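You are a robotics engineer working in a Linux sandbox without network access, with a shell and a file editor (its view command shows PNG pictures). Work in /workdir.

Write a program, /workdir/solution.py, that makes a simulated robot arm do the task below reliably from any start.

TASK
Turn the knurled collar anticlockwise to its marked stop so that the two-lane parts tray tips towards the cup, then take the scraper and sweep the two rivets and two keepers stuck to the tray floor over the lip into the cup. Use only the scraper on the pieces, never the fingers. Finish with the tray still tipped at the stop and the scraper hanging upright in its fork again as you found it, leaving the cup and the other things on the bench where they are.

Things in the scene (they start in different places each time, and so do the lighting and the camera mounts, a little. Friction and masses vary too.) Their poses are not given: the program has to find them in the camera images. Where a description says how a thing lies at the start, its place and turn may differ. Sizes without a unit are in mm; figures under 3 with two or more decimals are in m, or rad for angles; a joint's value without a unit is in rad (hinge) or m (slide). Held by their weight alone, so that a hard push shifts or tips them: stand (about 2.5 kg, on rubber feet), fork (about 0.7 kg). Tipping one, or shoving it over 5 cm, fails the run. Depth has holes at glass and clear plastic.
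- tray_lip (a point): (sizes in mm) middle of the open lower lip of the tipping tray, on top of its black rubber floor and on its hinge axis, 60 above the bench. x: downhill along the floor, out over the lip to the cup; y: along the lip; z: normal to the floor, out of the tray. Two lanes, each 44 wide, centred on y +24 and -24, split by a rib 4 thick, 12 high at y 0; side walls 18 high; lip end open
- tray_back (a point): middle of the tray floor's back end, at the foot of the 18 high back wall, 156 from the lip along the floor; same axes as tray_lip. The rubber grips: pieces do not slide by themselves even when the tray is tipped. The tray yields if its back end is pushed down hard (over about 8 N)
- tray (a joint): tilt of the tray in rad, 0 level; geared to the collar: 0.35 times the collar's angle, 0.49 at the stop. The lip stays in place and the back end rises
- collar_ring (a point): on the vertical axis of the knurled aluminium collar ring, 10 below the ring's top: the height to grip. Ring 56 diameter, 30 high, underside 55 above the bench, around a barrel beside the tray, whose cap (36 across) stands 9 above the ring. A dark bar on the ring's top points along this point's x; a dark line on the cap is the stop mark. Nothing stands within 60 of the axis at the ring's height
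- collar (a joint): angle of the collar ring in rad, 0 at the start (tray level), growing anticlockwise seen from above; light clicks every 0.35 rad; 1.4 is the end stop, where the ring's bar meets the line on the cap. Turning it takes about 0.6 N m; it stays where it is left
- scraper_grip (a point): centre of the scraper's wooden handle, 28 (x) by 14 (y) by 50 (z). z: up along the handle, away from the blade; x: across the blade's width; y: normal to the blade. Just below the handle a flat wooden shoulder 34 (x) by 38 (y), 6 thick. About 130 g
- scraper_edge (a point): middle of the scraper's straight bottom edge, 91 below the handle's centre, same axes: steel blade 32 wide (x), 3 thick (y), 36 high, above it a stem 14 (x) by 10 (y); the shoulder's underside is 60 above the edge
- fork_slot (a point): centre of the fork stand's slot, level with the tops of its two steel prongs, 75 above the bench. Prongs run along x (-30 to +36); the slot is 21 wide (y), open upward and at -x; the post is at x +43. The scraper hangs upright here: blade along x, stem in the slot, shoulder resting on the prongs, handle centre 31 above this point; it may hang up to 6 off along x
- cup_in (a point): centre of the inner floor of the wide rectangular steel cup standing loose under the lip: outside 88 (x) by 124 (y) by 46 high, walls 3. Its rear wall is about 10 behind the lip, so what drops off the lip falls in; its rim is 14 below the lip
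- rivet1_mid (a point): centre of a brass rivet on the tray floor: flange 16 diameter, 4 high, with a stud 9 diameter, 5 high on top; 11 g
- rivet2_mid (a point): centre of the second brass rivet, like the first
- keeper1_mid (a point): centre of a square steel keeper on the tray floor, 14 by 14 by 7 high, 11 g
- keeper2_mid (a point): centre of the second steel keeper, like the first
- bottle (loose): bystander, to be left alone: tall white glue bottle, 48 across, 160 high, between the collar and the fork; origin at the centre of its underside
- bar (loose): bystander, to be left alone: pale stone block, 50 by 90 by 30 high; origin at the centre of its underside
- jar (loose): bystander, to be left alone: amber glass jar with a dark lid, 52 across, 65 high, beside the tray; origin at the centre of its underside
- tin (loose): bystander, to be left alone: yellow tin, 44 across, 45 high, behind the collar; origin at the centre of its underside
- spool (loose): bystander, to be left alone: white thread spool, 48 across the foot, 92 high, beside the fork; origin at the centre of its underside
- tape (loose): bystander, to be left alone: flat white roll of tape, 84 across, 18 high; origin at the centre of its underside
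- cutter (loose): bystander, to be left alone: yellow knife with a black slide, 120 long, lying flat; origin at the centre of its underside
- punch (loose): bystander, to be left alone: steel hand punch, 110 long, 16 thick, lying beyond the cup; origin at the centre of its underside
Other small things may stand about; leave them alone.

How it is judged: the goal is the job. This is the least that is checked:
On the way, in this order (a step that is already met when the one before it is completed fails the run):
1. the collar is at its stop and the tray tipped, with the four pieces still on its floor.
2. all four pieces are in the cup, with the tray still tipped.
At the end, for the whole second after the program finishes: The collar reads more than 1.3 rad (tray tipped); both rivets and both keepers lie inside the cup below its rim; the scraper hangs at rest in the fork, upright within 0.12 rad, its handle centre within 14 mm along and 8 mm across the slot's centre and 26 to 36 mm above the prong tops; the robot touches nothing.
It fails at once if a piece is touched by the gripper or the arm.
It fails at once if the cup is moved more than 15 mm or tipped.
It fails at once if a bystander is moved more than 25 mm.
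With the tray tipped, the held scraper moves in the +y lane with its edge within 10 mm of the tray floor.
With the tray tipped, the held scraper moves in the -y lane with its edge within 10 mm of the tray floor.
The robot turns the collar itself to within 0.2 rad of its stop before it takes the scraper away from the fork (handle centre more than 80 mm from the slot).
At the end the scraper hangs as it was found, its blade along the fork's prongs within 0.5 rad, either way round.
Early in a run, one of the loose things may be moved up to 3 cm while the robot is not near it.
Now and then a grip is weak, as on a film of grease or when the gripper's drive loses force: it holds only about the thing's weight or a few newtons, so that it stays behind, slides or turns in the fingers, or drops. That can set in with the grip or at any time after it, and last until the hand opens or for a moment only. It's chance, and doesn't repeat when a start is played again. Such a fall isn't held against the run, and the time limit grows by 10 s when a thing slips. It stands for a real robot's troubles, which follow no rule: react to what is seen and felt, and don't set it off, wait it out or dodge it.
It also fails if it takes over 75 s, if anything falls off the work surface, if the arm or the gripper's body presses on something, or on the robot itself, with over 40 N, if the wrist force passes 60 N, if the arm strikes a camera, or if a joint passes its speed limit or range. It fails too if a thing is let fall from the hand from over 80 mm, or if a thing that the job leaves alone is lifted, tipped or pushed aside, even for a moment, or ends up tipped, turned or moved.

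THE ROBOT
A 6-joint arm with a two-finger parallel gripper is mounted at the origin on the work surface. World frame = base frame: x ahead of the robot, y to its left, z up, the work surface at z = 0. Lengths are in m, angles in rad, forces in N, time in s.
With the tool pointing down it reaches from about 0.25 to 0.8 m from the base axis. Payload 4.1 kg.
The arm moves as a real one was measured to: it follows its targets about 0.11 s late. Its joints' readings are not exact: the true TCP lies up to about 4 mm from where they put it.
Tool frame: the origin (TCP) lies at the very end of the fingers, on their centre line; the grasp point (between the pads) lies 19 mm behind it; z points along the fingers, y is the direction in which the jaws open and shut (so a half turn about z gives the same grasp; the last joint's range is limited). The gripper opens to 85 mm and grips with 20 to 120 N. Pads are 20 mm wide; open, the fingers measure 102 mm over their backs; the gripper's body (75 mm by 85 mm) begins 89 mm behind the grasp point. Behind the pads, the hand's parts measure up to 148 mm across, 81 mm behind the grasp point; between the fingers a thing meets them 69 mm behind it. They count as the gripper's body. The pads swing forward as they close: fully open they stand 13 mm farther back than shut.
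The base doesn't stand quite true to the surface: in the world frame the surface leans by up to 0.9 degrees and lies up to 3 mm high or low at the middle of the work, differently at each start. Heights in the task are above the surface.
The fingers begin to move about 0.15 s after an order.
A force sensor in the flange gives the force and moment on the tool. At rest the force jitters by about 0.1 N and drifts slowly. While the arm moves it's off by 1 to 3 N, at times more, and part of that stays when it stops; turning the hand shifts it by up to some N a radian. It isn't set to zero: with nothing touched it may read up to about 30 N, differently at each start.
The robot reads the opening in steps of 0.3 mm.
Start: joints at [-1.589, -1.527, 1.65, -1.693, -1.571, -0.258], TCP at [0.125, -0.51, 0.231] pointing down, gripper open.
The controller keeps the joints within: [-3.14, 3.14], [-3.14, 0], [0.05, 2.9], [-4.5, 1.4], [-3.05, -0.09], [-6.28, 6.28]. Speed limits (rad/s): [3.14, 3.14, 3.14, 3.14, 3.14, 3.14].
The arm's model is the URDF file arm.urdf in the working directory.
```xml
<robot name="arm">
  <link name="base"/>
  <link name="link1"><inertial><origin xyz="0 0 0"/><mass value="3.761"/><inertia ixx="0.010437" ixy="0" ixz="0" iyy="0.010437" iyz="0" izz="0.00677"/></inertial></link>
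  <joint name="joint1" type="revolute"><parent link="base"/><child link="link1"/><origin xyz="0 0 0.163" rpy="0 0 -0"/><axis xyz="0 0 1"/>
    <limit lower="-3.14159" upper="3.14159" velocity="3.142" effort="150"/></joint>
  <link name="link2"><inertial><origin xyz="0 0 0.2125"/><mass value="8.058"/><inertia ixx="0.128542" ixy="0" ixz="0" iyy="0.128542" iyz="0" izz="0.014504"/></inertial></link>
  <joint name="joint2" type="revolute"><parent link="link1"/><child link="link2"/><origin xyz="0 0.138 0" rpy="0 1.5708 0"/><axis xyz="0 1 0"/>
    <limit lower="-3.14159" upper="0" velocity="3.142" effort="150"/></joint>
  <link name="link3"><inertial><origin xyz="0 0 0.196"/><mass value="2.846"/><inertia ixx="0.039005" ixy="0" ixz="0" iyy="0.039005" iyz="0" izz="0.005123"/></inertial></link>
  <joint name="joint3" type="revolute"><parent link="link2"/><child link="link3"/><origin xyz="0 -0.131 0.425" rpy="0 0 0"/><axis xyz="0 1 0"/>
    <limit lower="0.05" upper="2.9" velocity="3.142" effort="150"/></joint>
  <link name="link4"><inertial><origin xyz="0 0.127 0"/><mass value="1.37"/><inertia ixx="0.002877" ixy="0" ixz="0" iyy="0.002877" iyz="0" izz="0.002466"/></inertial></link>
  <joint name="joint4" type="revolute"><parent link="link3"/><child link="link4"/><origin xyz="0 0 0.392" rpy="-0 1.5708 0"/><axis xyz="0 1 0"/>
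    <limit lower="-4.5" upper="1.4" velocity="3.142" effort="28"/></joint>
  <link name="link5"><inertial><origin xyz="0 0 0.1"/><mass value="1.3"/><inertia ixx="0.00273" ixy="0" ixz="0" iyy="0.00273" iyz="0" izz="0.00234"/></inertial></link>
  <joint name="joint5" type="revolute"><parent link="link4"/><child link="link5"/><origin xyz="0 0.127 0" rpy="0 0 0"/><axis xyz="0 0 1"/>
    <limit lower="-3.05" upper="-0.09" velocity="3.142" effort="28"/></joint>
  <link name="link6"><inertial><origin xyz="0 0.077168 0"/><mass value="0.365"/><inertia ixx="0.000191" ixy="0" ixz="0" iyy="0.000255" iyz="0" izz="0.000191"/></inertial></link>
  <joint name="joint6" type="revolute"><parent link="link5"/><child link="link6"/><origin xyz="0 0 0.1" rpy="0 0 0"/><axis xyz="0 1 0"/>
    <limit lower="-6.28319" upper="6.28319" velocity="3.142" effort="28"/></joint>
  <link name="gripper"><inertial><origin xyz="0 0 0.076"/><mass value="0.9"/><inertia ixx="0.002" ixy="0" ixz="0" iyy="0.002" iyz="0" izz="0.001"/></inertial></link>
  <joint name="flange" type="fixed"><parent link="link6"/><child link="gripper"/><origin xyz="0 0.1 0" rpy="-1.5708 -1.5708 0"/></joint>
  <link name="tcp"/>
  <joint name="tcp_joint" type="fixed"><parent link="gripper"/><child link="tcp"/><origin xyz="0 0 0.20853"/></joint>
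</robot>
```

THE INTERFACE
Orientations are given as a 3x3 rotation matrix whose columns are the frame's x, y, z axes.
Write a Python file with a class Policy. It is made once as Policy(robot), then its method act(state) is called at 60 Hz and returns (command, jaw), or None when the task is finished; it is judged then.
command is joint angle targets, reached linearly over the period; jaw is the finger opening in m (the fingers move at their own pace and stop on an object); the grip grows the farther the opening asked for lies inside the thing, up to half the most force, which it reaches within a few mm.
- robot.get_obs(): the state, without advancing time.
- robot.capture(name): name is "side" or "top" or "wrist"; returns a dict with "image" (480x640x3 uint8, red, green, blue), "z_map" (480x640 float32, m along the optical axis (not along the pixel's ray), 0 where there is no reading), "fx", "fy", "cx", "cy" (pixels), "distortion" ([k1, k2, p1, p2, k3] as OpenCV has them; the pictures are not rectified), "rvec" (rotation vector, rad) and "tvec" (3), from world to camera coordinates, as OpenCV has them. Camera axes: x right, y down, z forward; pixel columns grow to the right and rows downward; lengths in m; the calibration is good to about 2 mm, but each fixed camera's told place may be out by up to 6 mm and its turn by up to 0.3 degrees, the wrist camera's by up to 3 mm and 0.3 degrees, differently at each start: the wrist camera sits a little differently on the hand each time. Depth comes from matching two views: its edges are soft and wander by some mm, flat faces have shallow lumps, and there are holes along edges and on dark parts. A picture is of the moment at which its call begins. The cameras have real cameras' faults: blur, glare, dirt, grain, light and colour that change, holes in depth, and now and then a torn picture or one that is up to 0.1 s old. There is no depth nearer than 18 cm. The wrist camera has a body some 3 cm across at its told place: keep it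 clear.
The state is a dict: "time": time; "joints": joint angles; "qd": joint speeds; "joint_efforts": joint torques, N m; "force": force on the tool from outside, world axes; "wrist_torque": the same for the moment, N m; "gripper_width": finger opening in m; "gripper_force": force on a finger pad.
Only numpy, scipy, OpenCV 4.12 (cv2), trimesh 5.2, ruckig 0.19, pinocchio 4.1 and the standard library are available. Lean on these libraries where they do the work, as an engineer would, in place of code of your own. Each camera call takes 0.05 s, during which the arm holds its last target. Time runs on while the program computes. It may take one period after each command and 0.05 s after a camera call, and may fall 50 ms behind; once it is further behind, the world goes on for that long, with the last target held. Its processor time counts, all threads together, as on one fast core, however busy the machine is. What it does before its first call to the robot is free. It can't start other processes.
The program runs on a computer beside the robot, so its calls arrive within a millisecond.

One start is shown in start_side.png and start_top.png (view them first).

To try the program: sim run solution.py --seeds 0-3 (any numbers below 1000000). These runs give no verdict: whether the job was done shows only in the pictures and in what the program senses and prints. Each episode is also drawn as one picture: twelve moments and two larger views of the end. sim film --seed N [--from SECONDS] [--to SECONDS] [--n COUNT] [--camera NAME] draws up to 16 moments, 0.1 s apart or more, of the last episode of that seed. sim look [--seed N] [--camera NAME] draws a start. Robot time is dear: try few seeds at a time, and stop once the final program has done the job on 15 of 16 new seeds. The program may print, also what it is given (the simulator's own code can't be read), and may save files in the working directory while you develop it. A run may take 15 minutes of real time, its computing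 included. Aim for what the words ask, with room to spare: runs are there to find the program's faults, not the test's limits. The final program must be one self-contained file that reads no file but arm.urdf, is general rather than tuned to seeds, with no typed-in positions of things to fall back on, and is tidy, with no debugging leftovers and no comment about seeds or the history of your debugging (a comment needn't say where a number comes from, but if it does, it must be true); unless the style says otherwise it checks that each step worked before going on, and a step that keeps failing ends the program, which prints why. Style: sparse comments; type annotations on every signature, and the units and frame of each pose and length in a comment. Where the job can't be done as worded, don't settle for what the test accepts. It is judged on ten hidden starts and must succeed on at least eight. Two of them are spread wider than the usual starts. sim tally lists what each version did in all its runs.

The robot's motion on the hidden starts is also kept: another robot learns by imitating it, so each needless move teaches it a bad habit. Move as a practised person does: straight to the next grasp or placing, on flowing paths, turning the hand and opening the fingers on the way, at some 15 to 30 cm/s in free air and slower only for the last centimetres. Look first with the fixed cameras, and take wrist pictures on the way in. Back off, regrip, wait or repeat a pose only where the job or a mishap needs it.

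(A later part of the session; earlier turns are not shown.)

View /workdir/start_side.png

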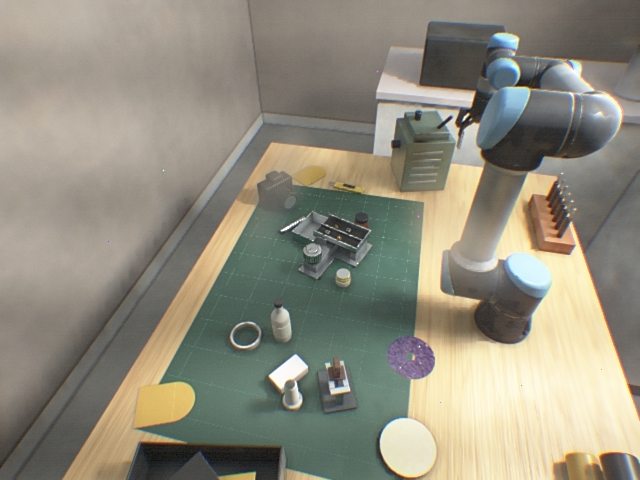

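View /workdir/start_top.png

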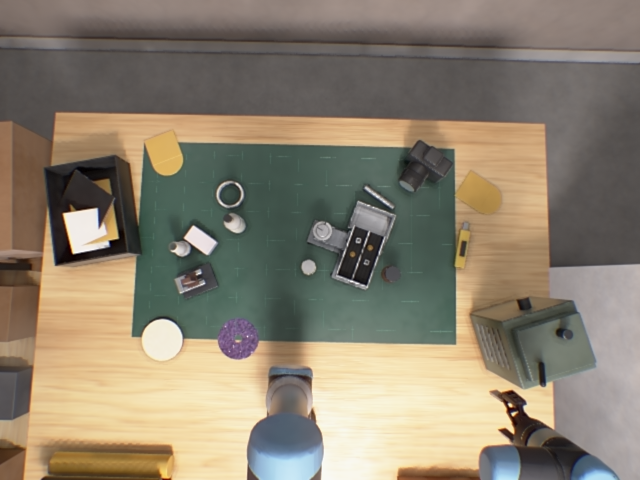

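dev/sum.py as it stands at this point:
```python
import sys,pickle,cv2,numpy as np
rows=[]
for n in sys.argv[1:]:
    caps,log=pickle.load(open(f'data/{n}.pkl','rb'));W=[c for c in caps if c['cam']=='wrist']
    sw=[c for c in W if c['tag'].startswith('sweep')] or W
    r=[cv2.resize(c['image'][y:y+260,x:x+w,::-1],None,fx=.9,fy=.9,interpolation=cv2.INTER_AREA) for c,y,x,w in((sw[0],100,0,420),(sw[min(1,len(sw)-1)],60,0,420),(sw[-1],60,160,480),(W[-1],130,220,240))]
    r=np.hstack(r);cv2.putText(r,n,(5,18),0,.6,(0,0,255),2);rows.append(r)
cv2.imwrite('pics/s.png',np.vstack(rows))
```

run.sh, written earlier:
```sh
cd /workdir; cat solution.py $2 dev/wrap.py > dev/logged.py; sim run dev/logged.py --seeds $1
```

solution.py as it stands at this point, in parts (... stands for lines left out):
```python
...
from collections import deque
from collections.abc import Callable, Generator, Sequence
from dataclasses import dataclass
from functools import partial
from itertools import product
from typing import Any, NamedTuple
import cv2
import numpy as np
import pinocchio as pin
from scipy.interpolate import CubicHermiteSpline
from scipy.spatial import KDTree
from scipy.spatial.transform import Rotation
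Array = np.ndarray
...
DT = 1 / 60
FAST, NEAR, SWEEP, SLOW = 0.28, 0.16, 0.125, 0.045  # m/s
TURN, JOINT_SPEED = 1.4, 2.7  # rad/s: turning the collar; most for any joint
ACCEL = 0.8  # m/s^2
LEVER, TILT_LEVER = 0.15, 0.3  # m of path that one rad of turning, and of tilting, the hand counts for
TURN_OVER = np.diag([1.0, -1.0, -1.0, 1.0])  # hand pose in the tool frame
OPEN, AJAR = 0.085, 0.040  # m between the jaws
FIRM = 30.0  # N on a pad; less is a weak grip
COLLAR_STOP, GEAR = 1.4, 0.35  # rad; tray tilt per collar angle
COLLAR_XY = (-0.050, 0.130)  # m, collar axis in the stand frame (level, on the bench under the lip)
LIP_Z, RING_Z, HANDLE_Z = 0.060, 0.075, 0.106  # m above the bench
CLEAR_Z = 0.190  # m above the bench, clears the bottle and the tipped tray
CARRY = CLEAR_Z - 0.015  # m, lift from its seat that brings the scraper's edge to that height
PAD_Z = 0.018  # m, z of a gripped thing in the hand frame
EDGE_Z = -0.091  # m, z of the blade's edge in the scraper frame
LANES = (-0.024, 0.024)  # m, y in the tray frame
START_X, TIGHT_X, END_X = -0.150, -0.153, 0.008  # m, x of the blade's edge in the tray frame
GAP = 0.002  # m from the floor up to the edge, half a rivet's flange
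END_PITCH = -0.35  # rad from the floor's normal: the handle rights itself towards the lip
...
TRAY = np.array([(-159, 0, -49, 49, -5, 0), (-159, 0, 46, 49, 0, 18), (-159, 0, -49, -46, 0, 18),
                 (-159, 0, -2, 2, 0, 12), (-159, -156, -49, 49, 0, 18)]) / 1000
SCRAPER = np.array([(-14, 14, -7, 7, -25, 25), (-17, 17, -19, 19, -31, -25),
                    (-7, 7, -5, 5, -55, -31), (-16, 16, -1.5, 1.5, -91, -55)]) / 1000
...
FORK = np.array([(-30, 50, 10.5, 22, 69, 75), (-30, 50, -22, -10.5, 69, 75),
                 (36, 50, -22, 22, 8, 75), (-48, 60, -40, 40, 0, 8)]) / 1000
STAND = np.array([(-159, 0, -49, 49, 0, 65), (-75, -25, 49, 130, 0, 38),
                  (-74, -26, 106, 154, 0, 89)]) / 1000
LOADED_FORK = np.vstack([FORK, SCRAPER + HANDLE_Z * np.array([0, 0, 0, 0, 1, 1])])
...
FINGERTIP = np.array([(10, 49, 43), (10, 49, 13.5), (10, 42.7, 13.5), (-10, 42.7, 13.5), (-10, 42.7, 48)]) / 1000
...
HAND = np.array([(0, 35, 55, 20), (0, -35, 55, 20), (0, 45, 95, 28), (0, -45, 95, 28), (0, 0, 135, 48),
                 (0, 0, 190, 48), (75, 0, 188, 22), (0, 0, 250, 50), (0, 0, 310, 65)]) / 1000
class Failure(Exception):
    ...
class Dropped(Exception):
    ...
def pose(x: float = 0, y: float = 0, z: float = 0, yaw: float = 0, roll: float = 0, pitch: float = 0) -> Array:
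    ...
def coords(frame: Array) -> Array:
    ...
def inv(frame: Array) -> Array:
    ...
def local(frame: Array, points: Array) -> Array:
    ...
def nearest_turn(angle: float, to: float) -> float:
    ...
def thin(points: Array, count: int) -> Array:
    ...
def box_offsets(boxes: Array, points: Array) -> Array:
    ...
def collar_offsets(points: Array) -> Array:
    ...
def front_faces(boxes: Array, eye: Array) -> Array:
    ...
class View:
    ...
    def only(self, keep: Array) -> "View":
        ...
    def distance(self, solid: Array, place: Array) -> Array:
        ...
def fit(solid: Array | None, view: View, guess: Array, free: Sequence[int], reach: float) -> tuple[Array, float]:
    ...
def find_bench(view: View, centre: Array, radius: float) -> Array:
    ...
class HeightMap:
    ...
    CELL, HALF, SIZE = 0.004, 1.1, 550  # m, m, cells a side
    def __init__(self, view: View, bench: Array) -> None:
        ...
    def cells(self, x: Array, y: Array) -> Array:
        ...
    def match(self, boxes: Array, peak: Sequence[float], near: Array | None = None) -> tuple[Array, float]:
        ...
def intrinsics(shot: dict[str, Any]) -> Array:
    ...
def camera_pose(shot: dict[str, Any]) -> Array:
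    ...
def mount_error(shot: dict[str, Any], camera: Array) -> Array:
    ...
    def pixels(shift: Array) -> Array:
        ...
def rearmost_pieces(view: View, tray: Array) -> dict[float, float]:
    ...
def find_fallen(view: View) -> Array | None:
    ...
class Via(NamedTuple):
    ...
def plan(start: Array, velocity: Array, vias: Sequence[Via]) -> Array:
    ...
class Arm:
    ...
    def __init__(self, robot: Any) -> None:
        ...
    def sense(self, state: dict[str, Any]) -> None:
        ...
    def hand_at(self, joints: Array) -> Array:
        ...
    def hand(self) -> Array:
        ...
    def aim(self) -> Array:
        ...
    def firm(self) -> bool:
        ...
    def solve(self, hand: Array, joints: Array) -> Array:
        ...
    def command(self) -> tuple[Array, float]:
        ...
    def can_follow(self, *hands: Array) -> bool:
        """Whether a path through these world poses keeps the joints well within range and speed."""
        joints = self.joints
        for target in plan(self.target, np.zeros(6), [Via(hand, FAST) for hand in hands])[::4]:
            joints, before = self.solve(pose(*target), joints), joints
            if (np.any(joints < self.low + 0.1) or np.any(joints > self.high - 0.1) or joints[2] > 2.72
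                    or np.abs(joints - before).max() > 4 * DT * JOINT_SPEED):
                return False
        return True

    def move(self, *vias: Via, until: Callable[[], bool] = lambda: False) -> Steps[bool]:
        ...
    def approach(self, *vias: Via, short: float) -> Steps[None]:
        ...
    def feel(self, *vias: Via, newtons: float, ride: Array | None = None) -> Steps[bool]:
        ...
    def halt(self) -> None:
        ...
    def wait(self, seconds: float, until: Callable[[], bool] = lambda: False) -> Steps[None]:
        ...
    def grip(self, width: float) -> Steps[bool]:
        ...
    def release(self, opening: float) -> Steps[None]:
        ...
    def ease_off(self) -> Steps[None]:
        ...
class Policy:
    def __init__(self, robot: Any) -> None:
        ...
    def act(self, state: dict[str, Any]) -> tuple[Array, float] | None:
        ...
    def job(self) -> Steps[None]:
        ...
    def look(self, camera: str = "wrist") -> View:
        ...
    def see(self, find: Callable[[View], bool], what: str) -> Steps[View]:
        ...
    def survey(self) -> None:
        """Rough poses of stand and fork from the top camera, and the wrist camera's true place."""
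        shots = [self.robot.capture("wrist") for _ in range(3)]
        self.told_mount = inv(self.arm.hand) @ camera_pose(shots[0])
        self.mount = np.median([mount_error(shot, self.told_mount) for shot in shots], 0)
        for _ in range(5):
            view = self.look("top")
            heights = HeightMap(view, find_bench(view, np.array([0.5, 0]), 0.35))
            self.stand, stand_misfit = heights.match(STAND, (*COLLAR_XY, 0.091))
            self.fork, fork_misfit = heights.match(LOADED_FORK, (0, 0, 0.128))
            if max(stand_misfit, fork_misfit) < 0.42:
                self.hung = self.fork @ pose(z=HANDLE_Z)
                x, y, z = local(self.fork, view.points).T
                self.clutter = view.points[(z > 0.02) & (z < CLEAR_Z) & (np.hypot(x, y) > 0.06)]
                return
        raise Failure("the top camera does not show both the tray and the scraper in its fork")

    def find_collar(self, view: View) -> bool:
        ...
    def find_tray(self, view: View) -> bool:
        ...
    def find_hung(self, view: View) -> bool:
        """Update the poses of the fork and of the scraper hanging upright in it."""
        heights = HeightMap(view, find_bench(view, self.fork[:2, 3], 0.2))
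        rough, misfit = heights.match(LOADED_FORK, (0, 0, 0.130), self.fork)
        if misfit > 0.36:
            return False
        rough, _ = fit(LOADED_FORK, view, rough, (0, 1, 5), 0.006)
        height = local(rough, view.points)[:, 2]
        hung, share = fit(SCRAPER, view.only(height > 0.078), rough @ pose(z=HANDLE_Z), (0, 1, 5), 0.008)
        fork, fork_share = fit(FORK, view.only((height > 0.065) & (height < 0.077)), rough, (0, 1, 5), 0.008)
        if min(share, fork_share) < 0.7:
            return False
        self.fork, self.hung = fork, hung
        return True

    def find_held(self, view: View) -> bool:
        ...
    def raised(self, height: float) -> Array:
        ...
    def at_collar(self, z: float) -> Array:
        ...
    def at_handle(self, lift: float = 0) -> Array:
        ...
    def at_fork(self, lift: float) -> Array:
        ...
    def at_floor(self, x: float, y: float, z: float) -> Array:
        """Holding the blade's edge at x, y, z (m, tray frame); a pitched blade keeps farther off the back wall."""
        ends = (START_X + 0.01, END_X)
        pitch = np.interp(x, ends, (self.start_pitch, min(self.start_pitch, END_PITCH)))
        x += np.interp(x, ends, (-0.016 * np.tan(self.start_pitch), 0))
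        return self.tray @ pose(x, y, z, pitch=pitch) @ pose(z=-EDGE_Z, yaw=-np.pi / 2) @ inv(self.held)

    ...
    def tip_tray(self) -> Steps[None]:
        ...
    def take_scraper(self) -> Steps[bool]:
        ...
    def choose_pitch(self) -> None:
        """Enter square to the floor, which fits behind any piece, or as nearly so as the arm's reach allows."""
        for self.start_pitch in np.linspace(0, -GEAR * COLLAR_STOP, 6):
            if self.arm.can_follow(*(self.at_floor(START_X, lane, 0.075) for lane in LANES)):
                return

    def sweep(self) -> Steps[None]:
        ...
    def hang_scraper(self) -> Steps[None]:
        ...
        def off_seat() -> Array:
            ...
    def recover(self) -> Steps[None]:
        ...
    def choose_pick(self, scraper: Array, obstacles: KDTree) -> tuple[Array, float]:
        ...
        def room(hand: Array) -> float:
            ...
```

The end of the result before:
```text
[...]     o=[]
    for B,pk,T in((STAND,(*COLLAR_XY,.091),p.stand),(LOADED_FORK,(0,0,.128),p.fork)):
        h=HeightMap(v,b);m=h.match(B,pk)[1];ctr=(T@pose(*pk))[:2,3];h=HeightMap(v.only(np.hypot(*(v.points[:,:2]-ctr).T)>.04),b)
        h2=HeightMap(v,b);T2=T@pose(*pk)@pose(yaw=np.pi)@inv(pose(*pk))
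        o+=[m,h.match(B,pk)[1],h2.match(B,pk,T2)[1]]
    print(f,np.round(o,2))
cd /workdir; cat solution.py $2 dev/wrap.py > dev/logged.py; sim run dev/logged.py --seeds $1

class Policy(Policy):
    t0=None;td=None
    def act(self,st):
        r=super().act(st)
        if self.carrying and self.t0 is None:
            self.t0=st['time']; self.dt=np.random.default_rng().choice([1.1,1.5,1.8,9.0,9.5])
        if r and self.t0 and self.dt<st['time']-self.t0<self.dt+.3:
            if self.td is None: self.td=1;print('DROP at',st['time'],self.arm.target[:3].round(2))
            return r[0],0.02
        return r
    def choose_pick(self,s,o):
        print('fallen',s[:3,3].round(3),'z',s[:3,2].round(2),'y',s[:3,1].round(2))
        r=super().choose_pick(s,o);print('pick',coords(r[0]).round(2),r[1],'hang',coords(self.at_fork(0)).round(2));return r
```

```bash
cd /workdir/dev && cat ov.py | head -30; cd ..; cat > dev/t9.py <<'E'
from ov import *
import solution as S
caps,log=pickle.load(open('data/r07347.pkl','rb'))
d={'obs':caps[0]['obs'],'wrist':[caps[0]],'top':[caps[3]]};p=Policy(R(d));p.survey();c=caps[7];p.held=c['held'];p.hung=c['hung']
g=[l for l in log if l['car']][0];p.arm.joints=g['joints'];p.arm.target=g['cmd']
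print(coords(p.stand),coords(p.fork))
for x,y,yaw in((.64,-.22,-.34),(.68,-.25,-.3),(.70,-.3,-.4),(.7,-.3,.5),(.72,-.33,-.5),(.74,0,0),(.42,0,0),(.42,-.3,.6),(.42,.1,-.6)):
    p.stand=pose(x,y,yaw=yaw);p.tray=p.stand@pose(z=.06,pitch=.49)
    out=[]
    for sp,ep in((0,-.35),(0,-.49),(-.1,-.49),(-.2,-.49),(-.2,-.6),(-.3,-.7),(-.49,-.8)):
        p.start_pitch=sp;S.END_PITCH=ep
        H=[p.at_handle(CARRY),p.at_floor(START_X,-.024,.075)]
        for l in LANES: H+=[p.at_floor(START_X,l,.038),p.at_floor(START_X,l,.002),p.at_floor(END_X,l,.002),p.at_floor(END_X,l,.042)]
        H+=[p.at_floor(END_X,.024,.062),pose(z=.07)@p.at_floor(END_X,.024,.062),p.at_handle(CARRY)]
        j=p.arm.joints;m=9;v=0
        for t in plan(p.arm.target,np.zeros(6),[Via(h,FAST) for h in H]):
            j,b=p.arm.solve(pose(*t),j),j;m=min(m,j[2]);v=max(v,abs(j-b).max()/DT)
        out.append(f'{m:5.2f}/{v:4.1f}')
    print(x,y,round(np.hypot(x,y),3),*out)
E
python dev/t9.py
```

```text
import sys,time,pickle; sys.path.insert(0,'.')
from solution import *
import itertools
np.set_printoptions(precision=4,suppress=True,linewidth=170)
class R:
    def __init__(s,d): s.d=d;s.q=d['obs']['joints']
    def get_obs(s): return dict(s.d['obs'],joints=s.q)
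    def capture(s,n): return s.d[n][0]
def overlay(c,mount,items,crop=(0,480,0,640),z=1):
    im=cv2.resize(c['image'][crop[0]:crop[1],crop[2]:crop[3],::-1],None,fx=z,fy=z,interpolation=cv2.INTER_CUBIC)
    C=camera_pose(c)
    if c['cam']=='wrist': C[:3,3]+=(c['tcp']@TURN_OVER)[:3,:3]@mount
    for boxes,T,col in items:
        for b in boxes:
            P=np.array(list(itertools.product(b[0:2],b[2:4],b[4:6])))@T[:3,:3].T+T[:3,3]
            uv=cv2.projectPoints(local(C,P),np.zeros(3),np.zeros(3),intrinsics(c),c['distortion'])[0][:,0]
            uv=np.clip(np.round(((uv-[crop[2],crop[0]]+.5)*z-.5)),-9999,9999).astype(int)
            for i,j in((1,3),(3,7),(7,5),(5,1),(0,1),(2,3),(4,5),(6,7),(0,2),(2,6),(6,4),(4,0))[:4 if b[5]-b[4]<.02 else 12]: cv2.line(im,tuple(uv[i]),tuple(uv[j]),col,1)
    return im
[ 0.6376 -0.2172 -0.0024 -0.3416 -0.0043 -0.0052] [ 0.386   0.458  -0.0072  1.2584 -0.0051  0.0044]
0.64 -0.22 0.677  0.61/ 1.4  0.61/ 1.4  0.81/ 1.2  0.98/ 1.0  0.98/ 1.1  1.13/ 1.1  1.38/ 1.1
0.68 -0.25 0.724 -1.50/21.1 -1.53/21.1  0.49/ 1.5  0.74/ 1.2  0.74/ 1.2  0.93/ 1.1  1.24/ 1.0
0.7 -0.3 0.762 -29.33/1061.6 -15.94/789.6 -0.42/105.7  0.48/ 1.5  0.49/ 1.5  0.75/ 1.2  1.11/ 1.0
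0.7 -0.3 0.762 -1.50/26.1 -1.55/26.1  0.24/ 1.9  0.48/ 1.3  0.48/ 1.3  0.64/ 1.1  0.87/ 0.9
0.72 -0.33 0.792 -611.74/35174.8 -24.97/25599.4 -8.37/316.4 -1.53/122.4 -1.56/ 6.1  0.56/ 1.4  1.00/ 1.0
0.74 0 0.74 -2.46/169.8 -2.46/169.8  0.33/ 1.7  0.64/ 1.3  0.65/ 1.3  0.86/ 1.1  1.19/ 1.0
0.42 0 0.42  1.38/ 0.9  1.38/ 1.0  1.38/ 1.0  1.38/ 0.9  1.38/ 1.1  1.38/ 1.2  1.38/ 1.2
0.42 -0.3 0.516  1.38/ 1.0  1.38/ 1.0  1.38/ 1.0  1.38/ 1.0  1.38/ 1.1  1.38/ 1.2  1.38/ 1.2
0.42 0.1 0.432  1.38/ 0.9  1.38/ 1.0  1.38/ 1.0  1.38/ 0.9  1.38/ 1.0  1.38/ 1.1  1.38/ 1.1
```

```bash
cd /workdir && python - <<'E'
s=open('solution.py').read()
def rep(a,b):
    global s
    assert s.count(a)==1,a
    s=s.replace(a,b)
rep("""            if (np.any(joints < self.low + 0.1) or np.any(joints > self.high - 0.1) or joints[2] > 2.72
""","""            if (np.any(joints < self.low + 0.1) or np.any(joints > self.high - 0.1) or not 0.35 < joints[2] < 2.72
""")
rep("(self.start_pitch, min(self.start_pitch, END_PITCH)))","(self.start_pitch, END_PITCH + 0.6 * self.start_pitch))")
rep("""        for self.start_pitch in np.linspace(0, -GEAR * COLLAR_STOP, 6):
            if self.arm.can_follow(*(self.at_floor(START_X, lane, 0.075) for lane in LANES)):
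                return
""","""        for self.start_pitch in np.linspace(0, -GEAR * COLLAR_STOP, 6):
            corners = [self.at_floor(x, lane, z) for lane in LANES for x, z in ((START_X, 0.06), (END_X, 0.05))]
            if self.arm.can_follow(*corners, pose(z=0.06) @ corners[-1]):
                return
""")
rep("if max(stand_misfit, fork_misfit) < 0.42:","if max(stand_misfit, fork_misfit) < 0.40:")
open('solution.py','w').write(s)
E
cat > dev/t9.py <<'E'
from ov import *
caps,log=pickle.load(open('data/r07347.pkl','rb'))
d={'obs':caps[0]['obs'],'wrist':[caps[0]],'top':[caps[3]]};p=Policy(R(d));p.survey();c=caps[7];p.held=c['held'];p.hung=c['hung']
g=[l for l in log if l['car']][0];p.arm.joints=g['joints'];p.arm.target=g['cmd']
for x,y,yaw in((.62,-.2,-.3),(.64,-.22,-.34),(.66,-.22,-.3),(.68,-.25,-.3),(.70,-.3,-.4),(.7,-.3,.5),(.72,-.33,-.5),(.74,0,0),(.42,0,0),(.42,-.3,.6),(.42,.1,-.6)):
    p.stand=pose(x,y,yaw=yaw);p.tray=p.stand@pose(z=.06,pitch=.49);t0=time.process_time();p.choose_pitch();t0=time.process_time()-t0
    H=[p.at_handle(CARRY),p.at_floor(START_X,-.024,.075)]
    for l in LANES: H+=[p.at_floor(START_X,l,.038),p.at_floor(START_X,l,.002),p.at_floor(-.07,l,.002),p.at_floor(END_X,l,.002),p.at_floor(END_X,l,.042)]
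    e=p.at_floor(END_X,.024,.062)
    H+=[e,pose(z=p.at_handle(CARRY)[2,3]-e[2,3])@e,p.at_handle(CARRY)]
    j=p.arm.joints;m=9;v=0
    for t in plan(p.arm.target,np.zeros(6),[Via(h,FAST) for h in H]):
        j,b=p.arm.solve(pose(*t),j),j;m=min(m,j[2]);v=max(v,abs(j-b).max()/DT)
    print(x,y,round(np.hypot(x,y),3),round(p.start_pitch,2),round(t0,3),f'{m:5.2f}/{v:4.1f}',round(p.at_handle(CARRY)[2,3]-e[2,3],3))
E
python dev/t9.py
```

```text
0.62 -0.2 0.651 0.0 0.031  0.77/ 1.2 0.073
0.64 -0.22 0.677 0.0 0.031  0.61/ 1.4 0.073
0.66 -0.22 0.696 0.0 0.035  0.46/ 1.6 0.073
0.68 -0.25 0.724 -0.1 0.011  0.48/ 1.5 0.073
0.7 -0.3 0.762 -0.2 0.015  0.36/ 1.5 0.072
0.7 -0.3 0.762 -0.1 0.011  0.24/ 1.9 0.073
0.72 -0.33 0.792 -0.29 0.019  0.27/ 1.6 0.072
0.74 0 0.74 -0.1 0.009  0.30/ 1.7 0.073
0.42 0 0.42 0.0 0.006  1.38/ 0.9 0.073
0.42 -0.3 0.516 0.0 0.007  1.38/ 1.0 0.073
0.42 0.1 0.432 0.0 0.006  1.38/ 0.9 0.073
```

```bash
cd /workdir && cat dev/wrap.py; cat > dev/t10.py <<'E'
from ov import *
import glob
for f in sorted(glob.glob('data/r*.pkl')):
    caps,log=pickle.load(open(f,'rb'))
    try:
        d={'obs':caps[0]['obs'],'wrist':[caps[0]],'top':[caps[3]]};r=R(d);p=Policy(r);p.survey()
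    except Exception as e: print(f,e);continue
    o=[]
    for c in caps[4:]:
        if c['cam']!='wrist' or np.hypot(*(c['tcp'][:2,3]-p.fork[:2,3]))>.04 or c['obs']['gripper_width']<.05: continue
        d['wrist']=[c];v=p.look();t=time.process_time();h=HeightMap(v,find_bench(v,p.fork[:2,3],.2))
        a=h.match(LOADED_FORK,(0,0,.13),p.fork)[1];t=time.process_time();b=h.match(LOADED_FORK,(0,0,.13),p.fork@pose(yaw=np.pi))[1];t=time.process_time()-t
        o.append(f'{a:.2f}/{b:.2f}')
    print(f,*o,round(t,4))
E
python dev/t10.py
```

```text

import pickle, zlib, time as _t, traceback
_P = Policy
class _Rec:
    def __init__(s, r): s.r=r; s.caps=[]; s.p=None
    def get_obs(s): return s.r.get_obs()
    def capture(s, n):
        o=s.r.get_obs(); c=s.r.capture(n)
        s.caps.append(dict(c,cam=n,obs=o,tag=s.p.where(),tcp=s.p.arm.hand_at(o['joints'])@TURN_OVER,tray=s.p.tray.copy(),held=s.p.held.copy(),stand=s.p.stand.copy(),fork=s.p.fork.copy(),hung=s.p.hung.copy(),mount=s.p.mount)); return c
class Policy(_P):
    def __init__(s, robot):
        s.rec=_Rec(robot); s.rec.p=s; s.log=[]; super().__init__(s.rec)
    def where(s):
        out=[]
        if s.steps.gi_running:
            f=sys._getframe(2)
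            while f and f.f_code.co_name!='job': out.insert(0,f.f_code.co_name); f=f.f_back
        else:
            g=s.steps.gi_yieldfrom
            while g is not None: out.append(g.gi_code.co_name); g=g.gi_yieldfrom
        return '/'.join(out)
    def act(s, st):
        try:
            r=super().act(st)
        except Exception:
            print(traceback.format_exc()); r=None
        s.log.append(dict(st,tag=s.where(),cmd=s.arm.target.copy(),hand=coords(s.arm.hand),jaw=s.arm.jaw,car=s.carrying))
        if r is None:
            s.rec.capture('side'); s.rec.capture('top')
            name='r%05d'%(zlib.crc32(s.rec.caps[-1]['image'].tobytes()+str(_t.time()).encode())%100000)
            weak=[round(l['time'],2) for l in s.log if l['car'] and l['gripper_force']<40 or l['tag'].endswith('tip_tray/move') and l['jaw']<.05 and l['gripper_force']<40]
            if weak: print('WEAK',weak[0],weak[-1],len(weak))
            print('held',[tuple((coords(c['held'])[[0,2,5]]*[1000,1000,100]).round(1).tolist()) for c in s.rec.caps[7:-2]],'collar',round(s.collar,3),'hung',(coords(inv(s.fork)@s.hung)[[0,1,3]]*[1000,1000,1]).round(2))
            print('shares',' '.join(_S[:30]))
            print('log',name,'mount',(s.mount*1000).round(1),'stand',coords(s.stand)[[0,1,3]].round(2),'fork',coords(s.fork)[[0,1,3]].round(2))
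            pickle.dump((s.rec.caps,s.log),open(f'/workdir/data/{name}.pkl','wb'))
        return r
import sys

_S=[];_fit=fit
def fit(solid,*a):
    r=_fit(solid,*a);_S.append(('C' if solid is None else 'T' if solid is TRAY else 'S' if solid is SCRAPER else 'F' if solid is FORK else 'L')+'%d'%(100*r[1]));return r
_m=HeightMap.match
def _mm(*a):
    r=_m(*a);_S.append('m%d'%(100*r[1]));return r
HeightMap.match=_mm
data/r04393.pkl 0.20/0.31 0.24/0.32 0.0022
data/r06058.pkl 0.0022
data/r07347.pkl 0.21/0.31 0.24/0.33 0.0141
data/r07849.pkl 0.22/0.29 0.23/0.32 0.0025
data/r08645.pkl 0.21/0.29 0.23/0.31 0.0023
data/r09138.pkl 0.0023
data/r11405.pkl 0.22/0.32 0.24/0.33 0.0143
data/r13553.pkl 0.21/0.31 0.0142
data/r15038.pkl 0.0142
data/r15555.pkl 0.21/0.31 0.23/0.32 0.0022
data/r18674.pkl 0.20/0.30 0.22/0.31 0.0141
data/r19151.pkl 0.0141
data/r19230.pkl 0.21/0.32 0.22/0.31 0.0021
data/r25403.pkl 0.0021
data/r25762.pkl 0.22/0.30 0.23/0.30 0.23/0.30 0.25/0.31 0.0141
data/r26964.pkl 0.21/0.32 0.0023
data/r28056.pkl 0.21/0.31 0.23/0.32 0.0143
data/r29125.pkl 0.22/0.31 0.23/0.31 0.0142
data/r30980.pkl 0.22/0.31 0.23/0.33 0.0023
data/r32920.pkl 0.21/0.29 0.23/0.33 0.0142
data/r33644.pkl 0.22/0.32 0.20/0.30 0.19/0.31 0.24/0.33 0.0143
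data/r43957.pkl 0.20/0.30 0.23/0.33 0.0021
data/r45686.pkl 0.21/0.29 0.22/0.32 0.23/0.32 0.23/0.32 0.0023
data/r48667.pkl 0.21/0.30 0.22/0.31 0.22/0.32 0.23/0.32 0.0145
data/r49410.pkl 0.21/0.31 0.21/0.31 0.0143
data/r52215.pkl 0.20/0.31 0.22/0.32 0.0151
data/r60010.pkl 0.20/0.30 0.24/0.31 0.0146
data/r61447.pkl 0.22/0.31 0.0024
data/r65092.pkl 0.22/0.29 0.23/0.32 0.0145
data/r78697.pkl 0.0145
data/r81241.pkl 0.20/0.31 0.22/0.32 0.0144
data/r83490.pkl 0.21/0.32 0.23/0.33 0.0144
data/r86577.pkl 0.21/0.32 0.23/0.32 0.0023
data/r89164.pkl 0.22/0.30 0.22/0.31 0.0024
data/r90024.pkl 0.0024
data/r90880.pkl 0.21/0.31 0.0144
data/r91381.pkl 0.21/0.31 0.0145
data/r91465.pkl 0.20/0.31 0.24/0.32 0.0027
```

```bash
cd /workdir && python - <<'E'
s=open('solution.py').read()
a="        rough, misfit = heights.match(LOADED_FORK, (0, 0, 0.130), self.fork)\n"
assert a in s
s=s.replace(a,"""        rough, misfit = min((heights.match(LOADED_FORK, (0, 0, 0.130), self.fork @ pose(yaw=yaw))
                             for yaw in (0, np.pi)), key=lambda pair: pair[1])
""")
open('solution.py','w').write(s)
E
cat > dev/x5.py <<'E'

class Policy(Policy):
    t0=None
    def choose_pitch(self):
        super().choose_pitch(); self.start_pitch=-0.2
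    def act(self,st):
        r=super().act(st)
        if self.carrying and self.t0 is None: self.t0=st['time']
        if r and self.t0 and 0.1<st['time']-self.t0<3 and self.carrying and not hasattr(self,'done'):
            return r[0],0.0132
        if self.t0 and not self.carrying: self.done=1
        return r
E
bash dev/run.sh 7 dev/x5.py
```

```text
seed 7: ran (28.28 s, 0.2 s of it while the program computed)
  peaks (forces smoothed over 0.04 s; joint_speed as a share of its limit): {'wrist_N': 15.31, 'joint_speed': 0.44}
  printed:
    The grip has gone weak; putting the scraper back to grip it afresh.
    Done: the tray is tipped, both lanes are clear and the scraper hangs in its fork.
    WEAK 10.67 11.73 62
    held [(0.0, 18.0, 0.0), (0.1, 17.2, 0.3), (0.1, 17.2, 0.3), (0.0, 18.0, 0.0), (-0.5, 16.8, 0.5), (-0.6, 16.8, 0.8), (-0.6, 16.8, 0.8), (-0.5, 16.7, 0.1)] collar 1.398 hung [-0.99  1.1   0.06]
    shares m24 m28 m27 C97 T90 m20 m28 L81 S90 F90 S96 m23 m32 L82 S90 F92 m23 m29 L82 S90 F91 T89 S96 T93 S94 T96 S96 m22 m30 L81
    log r63565 mount [-0.6 -2.4 -2.6] stand [ 0.56 -0.18 -0.19] fork [0.4  0.39 1.57]
seed 7 drawn, picture: /workdir/pics/film_53_7.png
1 run
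```

```bash
cd /workdir && python dev/sum.py r63565; bash dev/run.sh 100-103
```

View /workdir/pics/film_53_7.png

```text
seed 100: ran (23.75 s, 0.18 s of it while the program computed)
  peaks (forces smoothed over 0.04 s; joint_speed as a share of its limit): {'wrist_N': 13.21, 'joint_speed': 0.44}
  printed:
    No piece is on the tray: they seem to have slid off by themselves when it tipped.
    Done: the tray is tipped, both lanes are clear and the scraper hangs in its fork.
    WEAK 12.47 21.32 520
    held [(0.0, 18.0, 0.0), (-1.1, 18.0, -0.2), (-0.9, 18.2, 0.7), (-0.9, 18.2, 0.7), (-1.2, 17.9, -0.4)] collar 1.401 hung [-1.24 -0.06 -0.04]
    shares m27 m29 m26 C96 T96 m22 m30 L84 S93 F95 T94 S94 T94 S94 T96 S95 m24 m32 L85 S93 F95
    log r93814 mount [ 1.5 -1.6 -1.4] stand [ 0.6  -0.09 -0.34] fork [0.56 0.34 1.69]
seed 101: ran (24.28 s, 0.18 s of it while the program computed)
  peaks (forces smoothed over 0.04 s; joint_speed as a share of its limit): {'wrist_N': 12.39, 'joint_speed': 0.44}
  printed:
    No piece is on the tray: they seem to have slid off by themselves when it tipped.
    Done: the tray is tipped, both lanes are clear and the scraper hangs in its fork.
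    held [(0.0, 18.0, 0.0), (0.3, 16.8, 0.6), (0.5, 16.9, 1.1), (0.5, 16.9, 1.1), (0.2, 16.8, 0.2)] collar 1.397 hung [-1.    2.94  0.04]
    shares m24 m28 m26 C97 T97 m21 m32 L79 S84 F88 T93 S96 T95 S95 T96 S96 m23 m31 L80 S86 F89
    log r89076 mount [ 0.6 -1.2 -2.6] stand [ 0.67 -0.13  0.09] fork [0.44 0.32 1.9 ]
seed 102: ran (22.46 s, 0.09 s of it while the program computed)
  peaks (forces smoothed over 0.04 s; joint_speed as a share of its limit): {'wrist_N': 14.27, 'joint_speed': 0.44}
  printed:
    No piece is on the tray: they seem to have slid off by themselves when it tipped.
    Done: the tray is tipped, both lanes are clear and the scraper hangs in its fork.
    held [(0.0, 18.0, 0.0), (-0.1, 17.2, 0.3), (-0.2, 17.2, 0.1), (-0.2, 17.2, 0.1), (-0.2, 17.1, -0.2)] collar 1.399 hung [-0.85  2.27  0.02]
    shares m25 m27 m26 C98 T97 m19 m29 L83 S92 F91 T94 S95 T95 S95 T96 S97 m22 m29 L85 S92 F93
    log r03940 mount [-1.7 -1.7  1.4] stand [ 0.6  -0.11 -0.14] fork [0.44 0.19 1.56]
seed 103: ran (23.49 s, 0.16 s of it while the program computed)
  peaks (forces smoothed over 0.04 s; joint_speed as a share of its limit): {'wrist_N': 15.62, 'joint_speed': 0.5}
  printed:
    No piece is on the tray: they seem to have slid off by themselves when it tipped.
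    Done: the tray is tipped, both lanes are clear and the scraper hangs in its fork.
    held [(0.0, 18.0, 0.0), (-0.0, 17.1, 1.0), (-0.2, 17.1, 0.5), (-0.2, 17.1, 0.5), (-0.3, 17.0, 0.3)] collar 1.398 hung [-1.17  1.58 -0.  ]
    shares m24 m30 m27 C97 T97 m20 m28 L81 S89 F88 T94 S94 T94 S96 T97 S97 m23 m32 L83 S92 F90
    log r20605 mount [ 0.7 -0.2 -1.4] stand [ 0.61 -0.14  0.29] fork [0.45 0.24 1.06]
seed 100 drawn, picture: /workdir/pics/film_57_100.png
seed 101 drawn, picture: /workdir/pics/film_57_101.png
seed 102 drawn, picture: /workdir/pics/film_57_102.png
seed 103 drawn, picture: /workdir/pics/film_57_103.png
4 run
```

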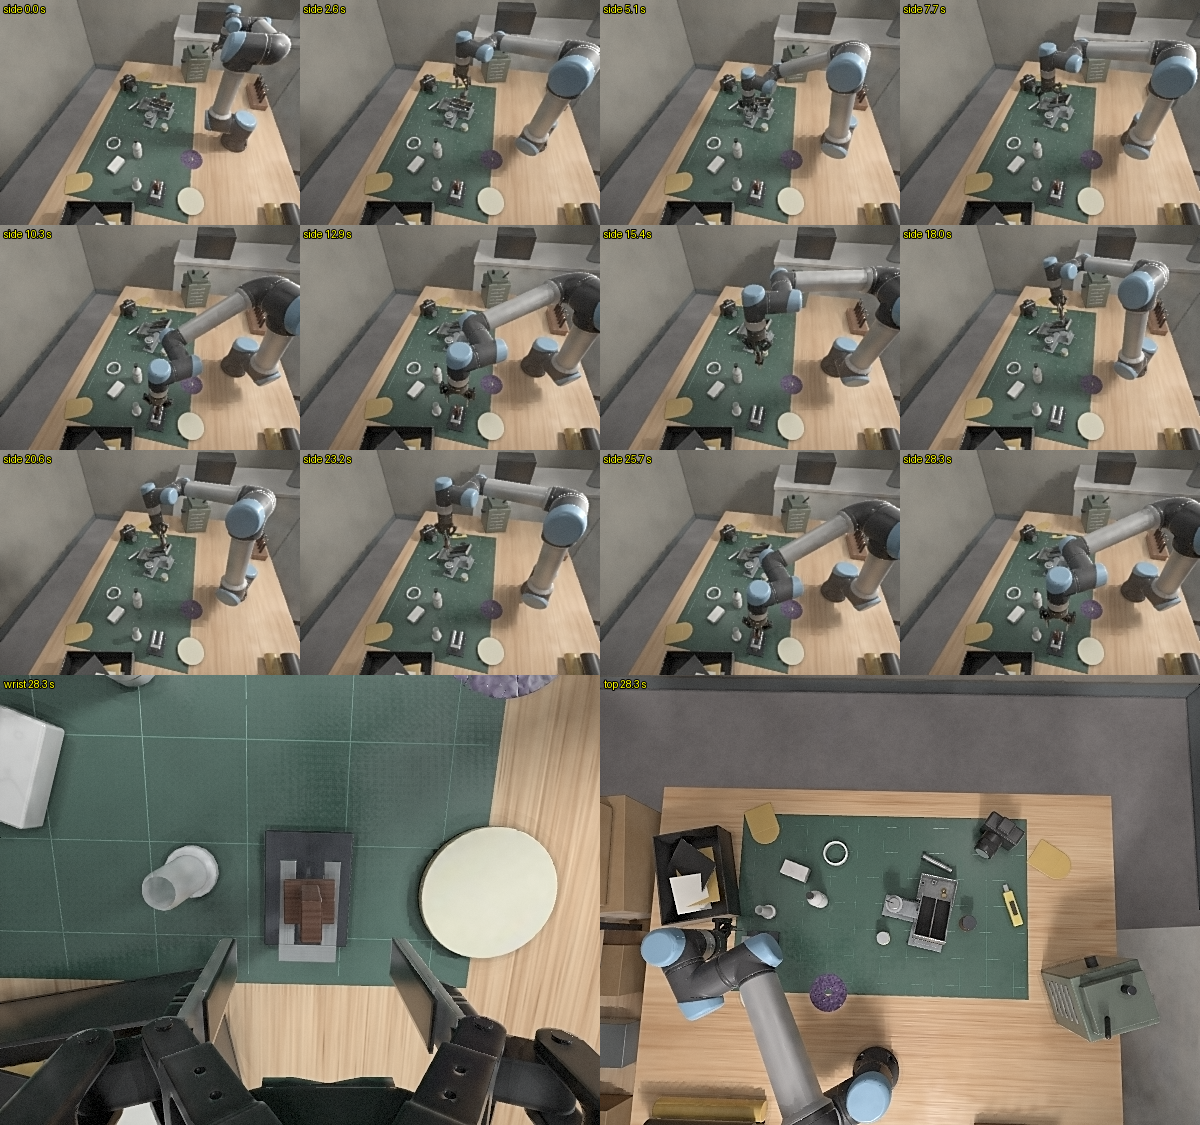

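```bash
cd /workdir && cat dev/slide.py; python dev/slide.py 100:r93814 101:r89076 102:r03940 103:r20605; ls -t pics | head -3
```

```text
import sys,pickle,subprocess,cv2,numpy as np
rows=[]
for a in sys.argv[1:]:
    seed,n=a.split(':');caps,log=pickle.load(open(f'data/{n}.pkl','rb'))
    end=[i for i in range(len(log)-1) if "ease" in log[i]["tag"][9:13] and "ease" not in log[i-1]["tag"][9:13]][-1]
    y1=log[end]['cmd'][3];T=np.array([l['time'] for l in log[end-40:end+90]]);Y=np.array([l['hand'][3] for l in log[end-40:end+90]])-y1+1.405
    t0=round(log[end]["time"]+.1,1)
    out=subprocess.run(f'sim film --seed {seed} --from {t0} --to {t0+1.1:.1f} --n 12 --camera wrist',shell=True,capture_output=True,text=True).stdout.split()[-1]
    im=cv2.imread(out);fr=[]
    for k in range(12):
        f=im[k//4*225:k//4*225+105,k%4*300+135:k%4*300+300].copy();t=t0+.1*k
        g=[l for l in log if l['time']>=t][0]['gripper_force']
        cv2.putText(f,f'{seed} {np.interp(t,T,Y):.2f} g{g:.0f}',(2,100),0,.45,(0,255,255));fr.append(f)
    rows.append(np.hstack(fr))
cv2.imwrite('pics/a.png',np.vstack(rows))
a.png
part_22_103.png
part_21_102.png
```

View /workdir/pics/a.png

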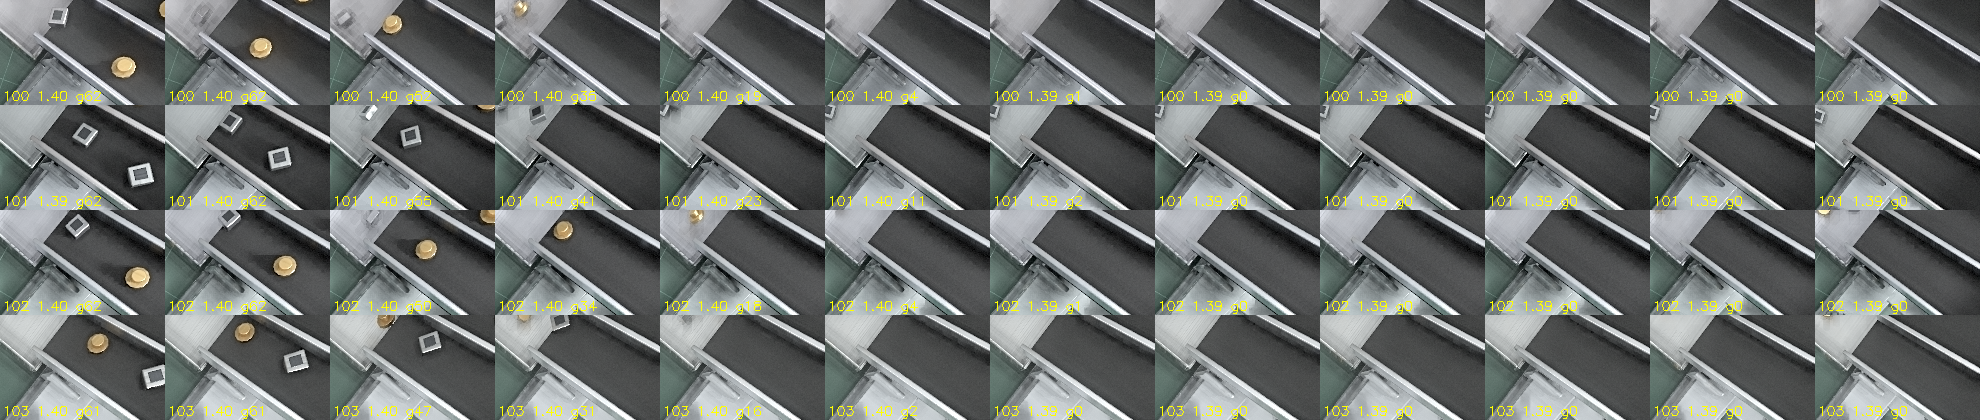

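```bash
cd /workdir && ls dev; for f in dev/x1.py dev/x2.py dev/x3.py; do echo "## $f"; cat $f; done; sed -i 's/t0=round(log\[end\]\["time"\]+.1,1)/t0=round(log[end]["time"]-.8,1)/; s/log\[end-40:end+90\]/log[end-70:end+90]/g; s/k\/\/4\*225+105,k%4\*300+135/k\/\/4*225+130,k%4*300+135/' dev/slide.py; python dev/slide.py 100:r93814 101:r89076 102:r03940 103:r20605; sim tally | tail -40
```

View /workdir/pics/a.png

```text
cap.py
core.py
e1.py
lg.py
logged.py
ov.py
p1.py
p2.py
p3.py
prof.py
run.sh
sheet.py
show.py
slide.py
sum.py
t1.py
t10.py
t2.py
t3.py
t4.py
t5.py
t6.py
t7.py
t8.py
t9.py
v.py
v1_solution.py
v2.py
v3.py
v4.py
wrap.py
x1.py
x2.py
x3.py
x4.py
x5.py
## dev/x1.py

class Policy(Policy):
    def job(self):
        self.survey()
        yield from self.tip_tray()
    def turn_collar(self, angle):
        arm=self.arm
        arm.target[2]+=0.0007
        start=arm.aim
        yield from arm.move(Via(start@pose(yaw=1.0),1.0*LEVER))
        for a in (1.15,1.25,1.32,1.39):
            yield from arm.move(Via(start@pose(yaw=a),0.3*LEVER))
            yield from arm.wait(0.6)
            self.robot.capture('wrist')
## dev/x2.py

COLLAR_STOP=1.25
class Policy(Policy):
    def job(self):
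        self.survey()
        yield from self.tip_tray()
        yield from self.take_scraper()
        arm=self.arm
        yield from arm.move(Via(self.grasp_pose(CLEAR_Z - 0.015), FAST, 0.06),Via(self.blade_at(SWEEP_FROM, LANE_Y, 0.06), FAST, 0.02),Via(self.blade_at(SWEEP_FROM, LANE_Y, 0.035), NEAR))
        yield from arm.wait(0.2)
        print(self.find_tray(self.look(),0.4375))
        yield from arm.move(Via(self.blade_at(SWEEP_FROM, LANE_Y, 0.002), .06),Via(self.blade_at(-.09, LANE_Y, 0.002), .04))
        for _ in range(3):
            self.look(); yield from arm.wait(0.3)
    def turn_collar(self, angle):
        yield from self.arm.move(Via(self.arm.aim@pose(yaw=1.25),0.8*LEVER))
        yield from self.arm.wait(.2)
## dev/x3.py

class Policy(Policy):
    def job(self):
        self.survey()
        yield from self.tip_tray()
        yield from self.arm.move(Via(self.raised(.2),NEAR))
        yield from self.arm.wait(1)
        print('LEFT',rearmost_pieces(self.look(),self.tray))
versions 1-2: 11 runs
version 3, dev/logged.py: 3 runs, on seeds 0,4-5; peak wrist force 28 N, highest fall 38 mm, largest shift of a thing to be left alone 0 mm
version 4, dev/logged.py: 2 runs, on seeds 0,5; peak wrist force 15 N, highest fall 37 mm, largest shift of a thing to be left alone 0 mm
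version 5, dev/logged.py: 1 runs, on seeds 0; peak wrist force 17 N, highest fall 30 mm, largest shift of a thing to be left alone 0 mm
version 6, dev/logged.py: 4 runs, on seeds 1-3,6; peak wrist force 20 N, highest fall 36 mm, largest shift of a thing to be left alone 0 mm
version 7, dev/logged.py: 12 runs, on seeds 7-18; peak wrist force 18 N, highest fall 37 mm, largest shift of a thing to be left alone 0 mm
version 8, dev/logged.py: 3 runs, on seeds 11-12,15; peak wrist force 18 N, highest fall 36 mm, largest shift of a thing to be left alone 0 mm
version 9, dev/logged.py: 3 runs, on seeds 11-12,15; peak wrist force 16 N, highest fall 35 mm, largest shift of a thing to be left alone 0 mm
version 10, dev/logged.py: 4 runs, on seeds 6,11,15-16; peak wrist force 17 N, highest fall 37 mm, largest shift of a thing to be left alone 0 mm
version 11, dev/logged.py: 4 runs, on seeds 1-2,7,13; peak wrist force 21 N, highest fall 159 mm, largest shift of a thing to be left alone 0 mm
version 12, dev/logged.py: 5 runs, on seeds 2-3,9,13-14; peak wrist force 18 N, highest fall 156 mm, largest shift of a thing to be left alone 1 mm
version 13, dev/logged.py: 1 runs, on seeds 7; peak wrist force 15 N, highest fall 32 mm, largest shift of a thing to be left alone 0 mm
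version 14, dev/logged.py: 4 runs, on seeds 100-103; peak wrist force 16 N, highest fall 35 mm, largest shift of a thing to be left alone 0 mm
The program as it stands hasn't run.
```

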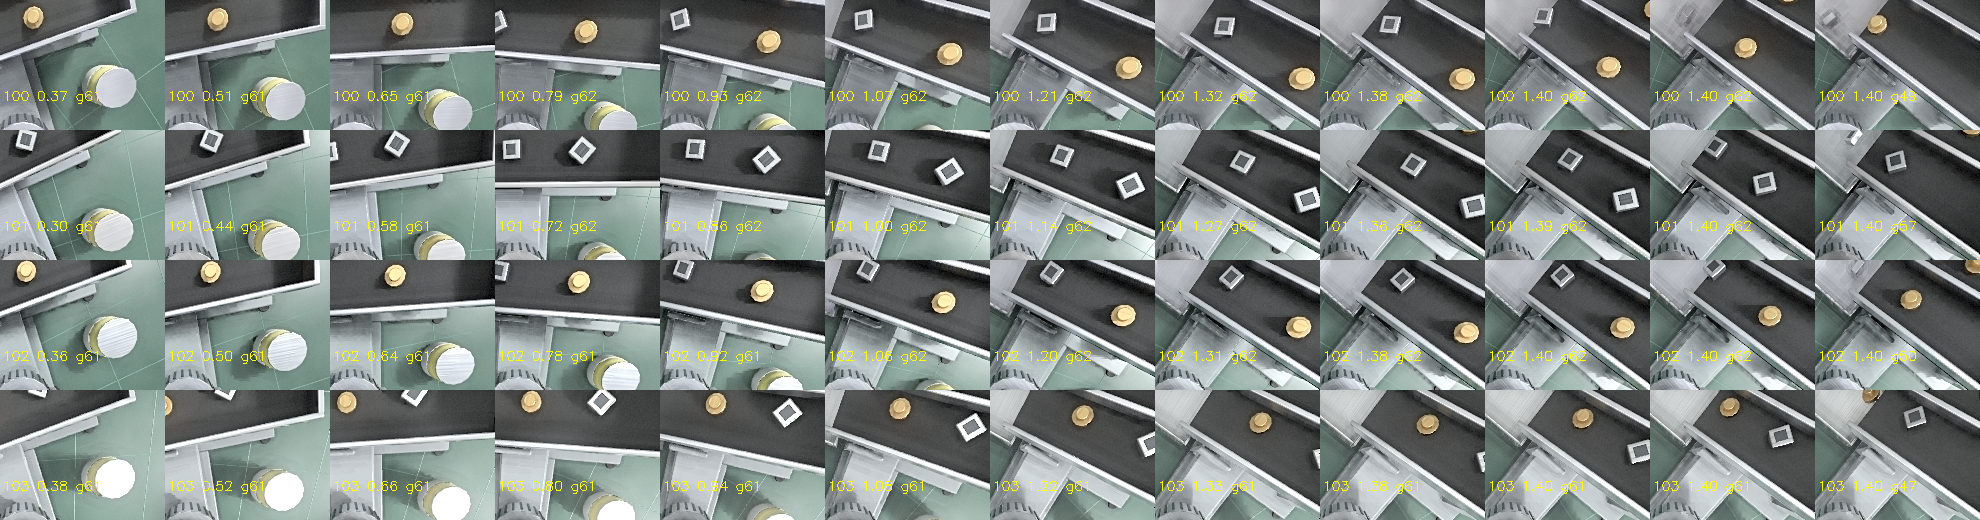

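```bash
cd /workdir && cat > dev/x6.py <<'E'

class Policy(Policy):
    def job(self):
        self.survey(); arm=self.arm
        yield from arm.approach(Via(self.raised(CLEAR_Z + 0.015), NEAR, 0.03), Via(self.at_collar(0.215), FAST, 0.05),
                                Via(self.at_collar(0.14), NEAR), short=0.022)
        yield from self.see(self.find_collar, "the collar")
        yield from arm.feel(Via(self.at_collar(0.112), NEAR, 0.02),Via(self.at_collar(RING_Z - PAD_Z), NEAR), newtons=12)
        yield from arm.grip(0.056)
        a0=arm.aim;y0=arm.target[3];a=0;v=0
        while a<1.40:
            v=min(v+5*DT,1.4,0.04+1.0*(1.4-a)**1.3*1.3);a+=v*DT
            c=coords(a0@pose(yaw=a));c[3]=nearest_turn(c[3],arm.target[3]);arm.target=c
            yield
        yield from arm.wait(.4)
        yield from arm.ease_off()
        yield from arm.release(OPEN)
        yield from arm.move(Via(self.raised(.19),NEAR))
        v=self.look();print(self.find_tray(v),'LEFT',rearmost_pieces(v,self.tray))
E
bash dev/run.sh 100-103 dev/x6.py | grep -v -e shares -e peaks -e drawn
```

```text
seed 100: ran (12.47 s, 0.14 s of it while the program computed)
  printed:
    True LEFT {}
    Done: the tray is tipped, both lanes are clear and the scraper hangs in its fork.
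    held [] collar 1.385 hung [ 0.  0. -0.]
    log r71740 mount [ 1.5 -1.6 -1.4] stand [ 0.6  -0.09 -0.34] fork [0.56 0.34 1.76]
seed 101: ran (12.36 s, 0.17 s of it while the program computed)
  printed:
    True LEFT {}
    Done: the tray is tipped, both lanes are clear and the scraper hangs in its fork.
    held [] collar 1.378 hung [0. 0. 0.]
    log r91488 mount [ 0.6 -1.2 -2.6] stand [ 0.67 -0.13  0.09] fork [0.44 0.32 1.86]
seed 102: ran (12.37 s, 0.16 s of it while the program computed)
  printed:
    True LEFT {}
    Done: the tray is tipped, both lanes are clear and the scraper hangs in its fork.
    held [] collar 1.388 hung [ 0.  0. -0.]
    log r93758 mount [-1.7 -1.7  1.4] stand [ 0.6  -0.11 -0.14] fork [0.45 0.2  1.66]
seed 103: ran (12.1 s, 0.17 s of it while the program computed)
  printed:
    True LEFT {}
    Done: the tray is tipped, both lanes are clear and the scraper hangs in its fork.
    held [] collar 1.384 hung [0. 0. 0.]
    log r32641 mount [ 0.7 -0.2 -1.4] stand [ 0.61 -0.14  0.29] fork [0.46 0.26 1.06]
4 run
```

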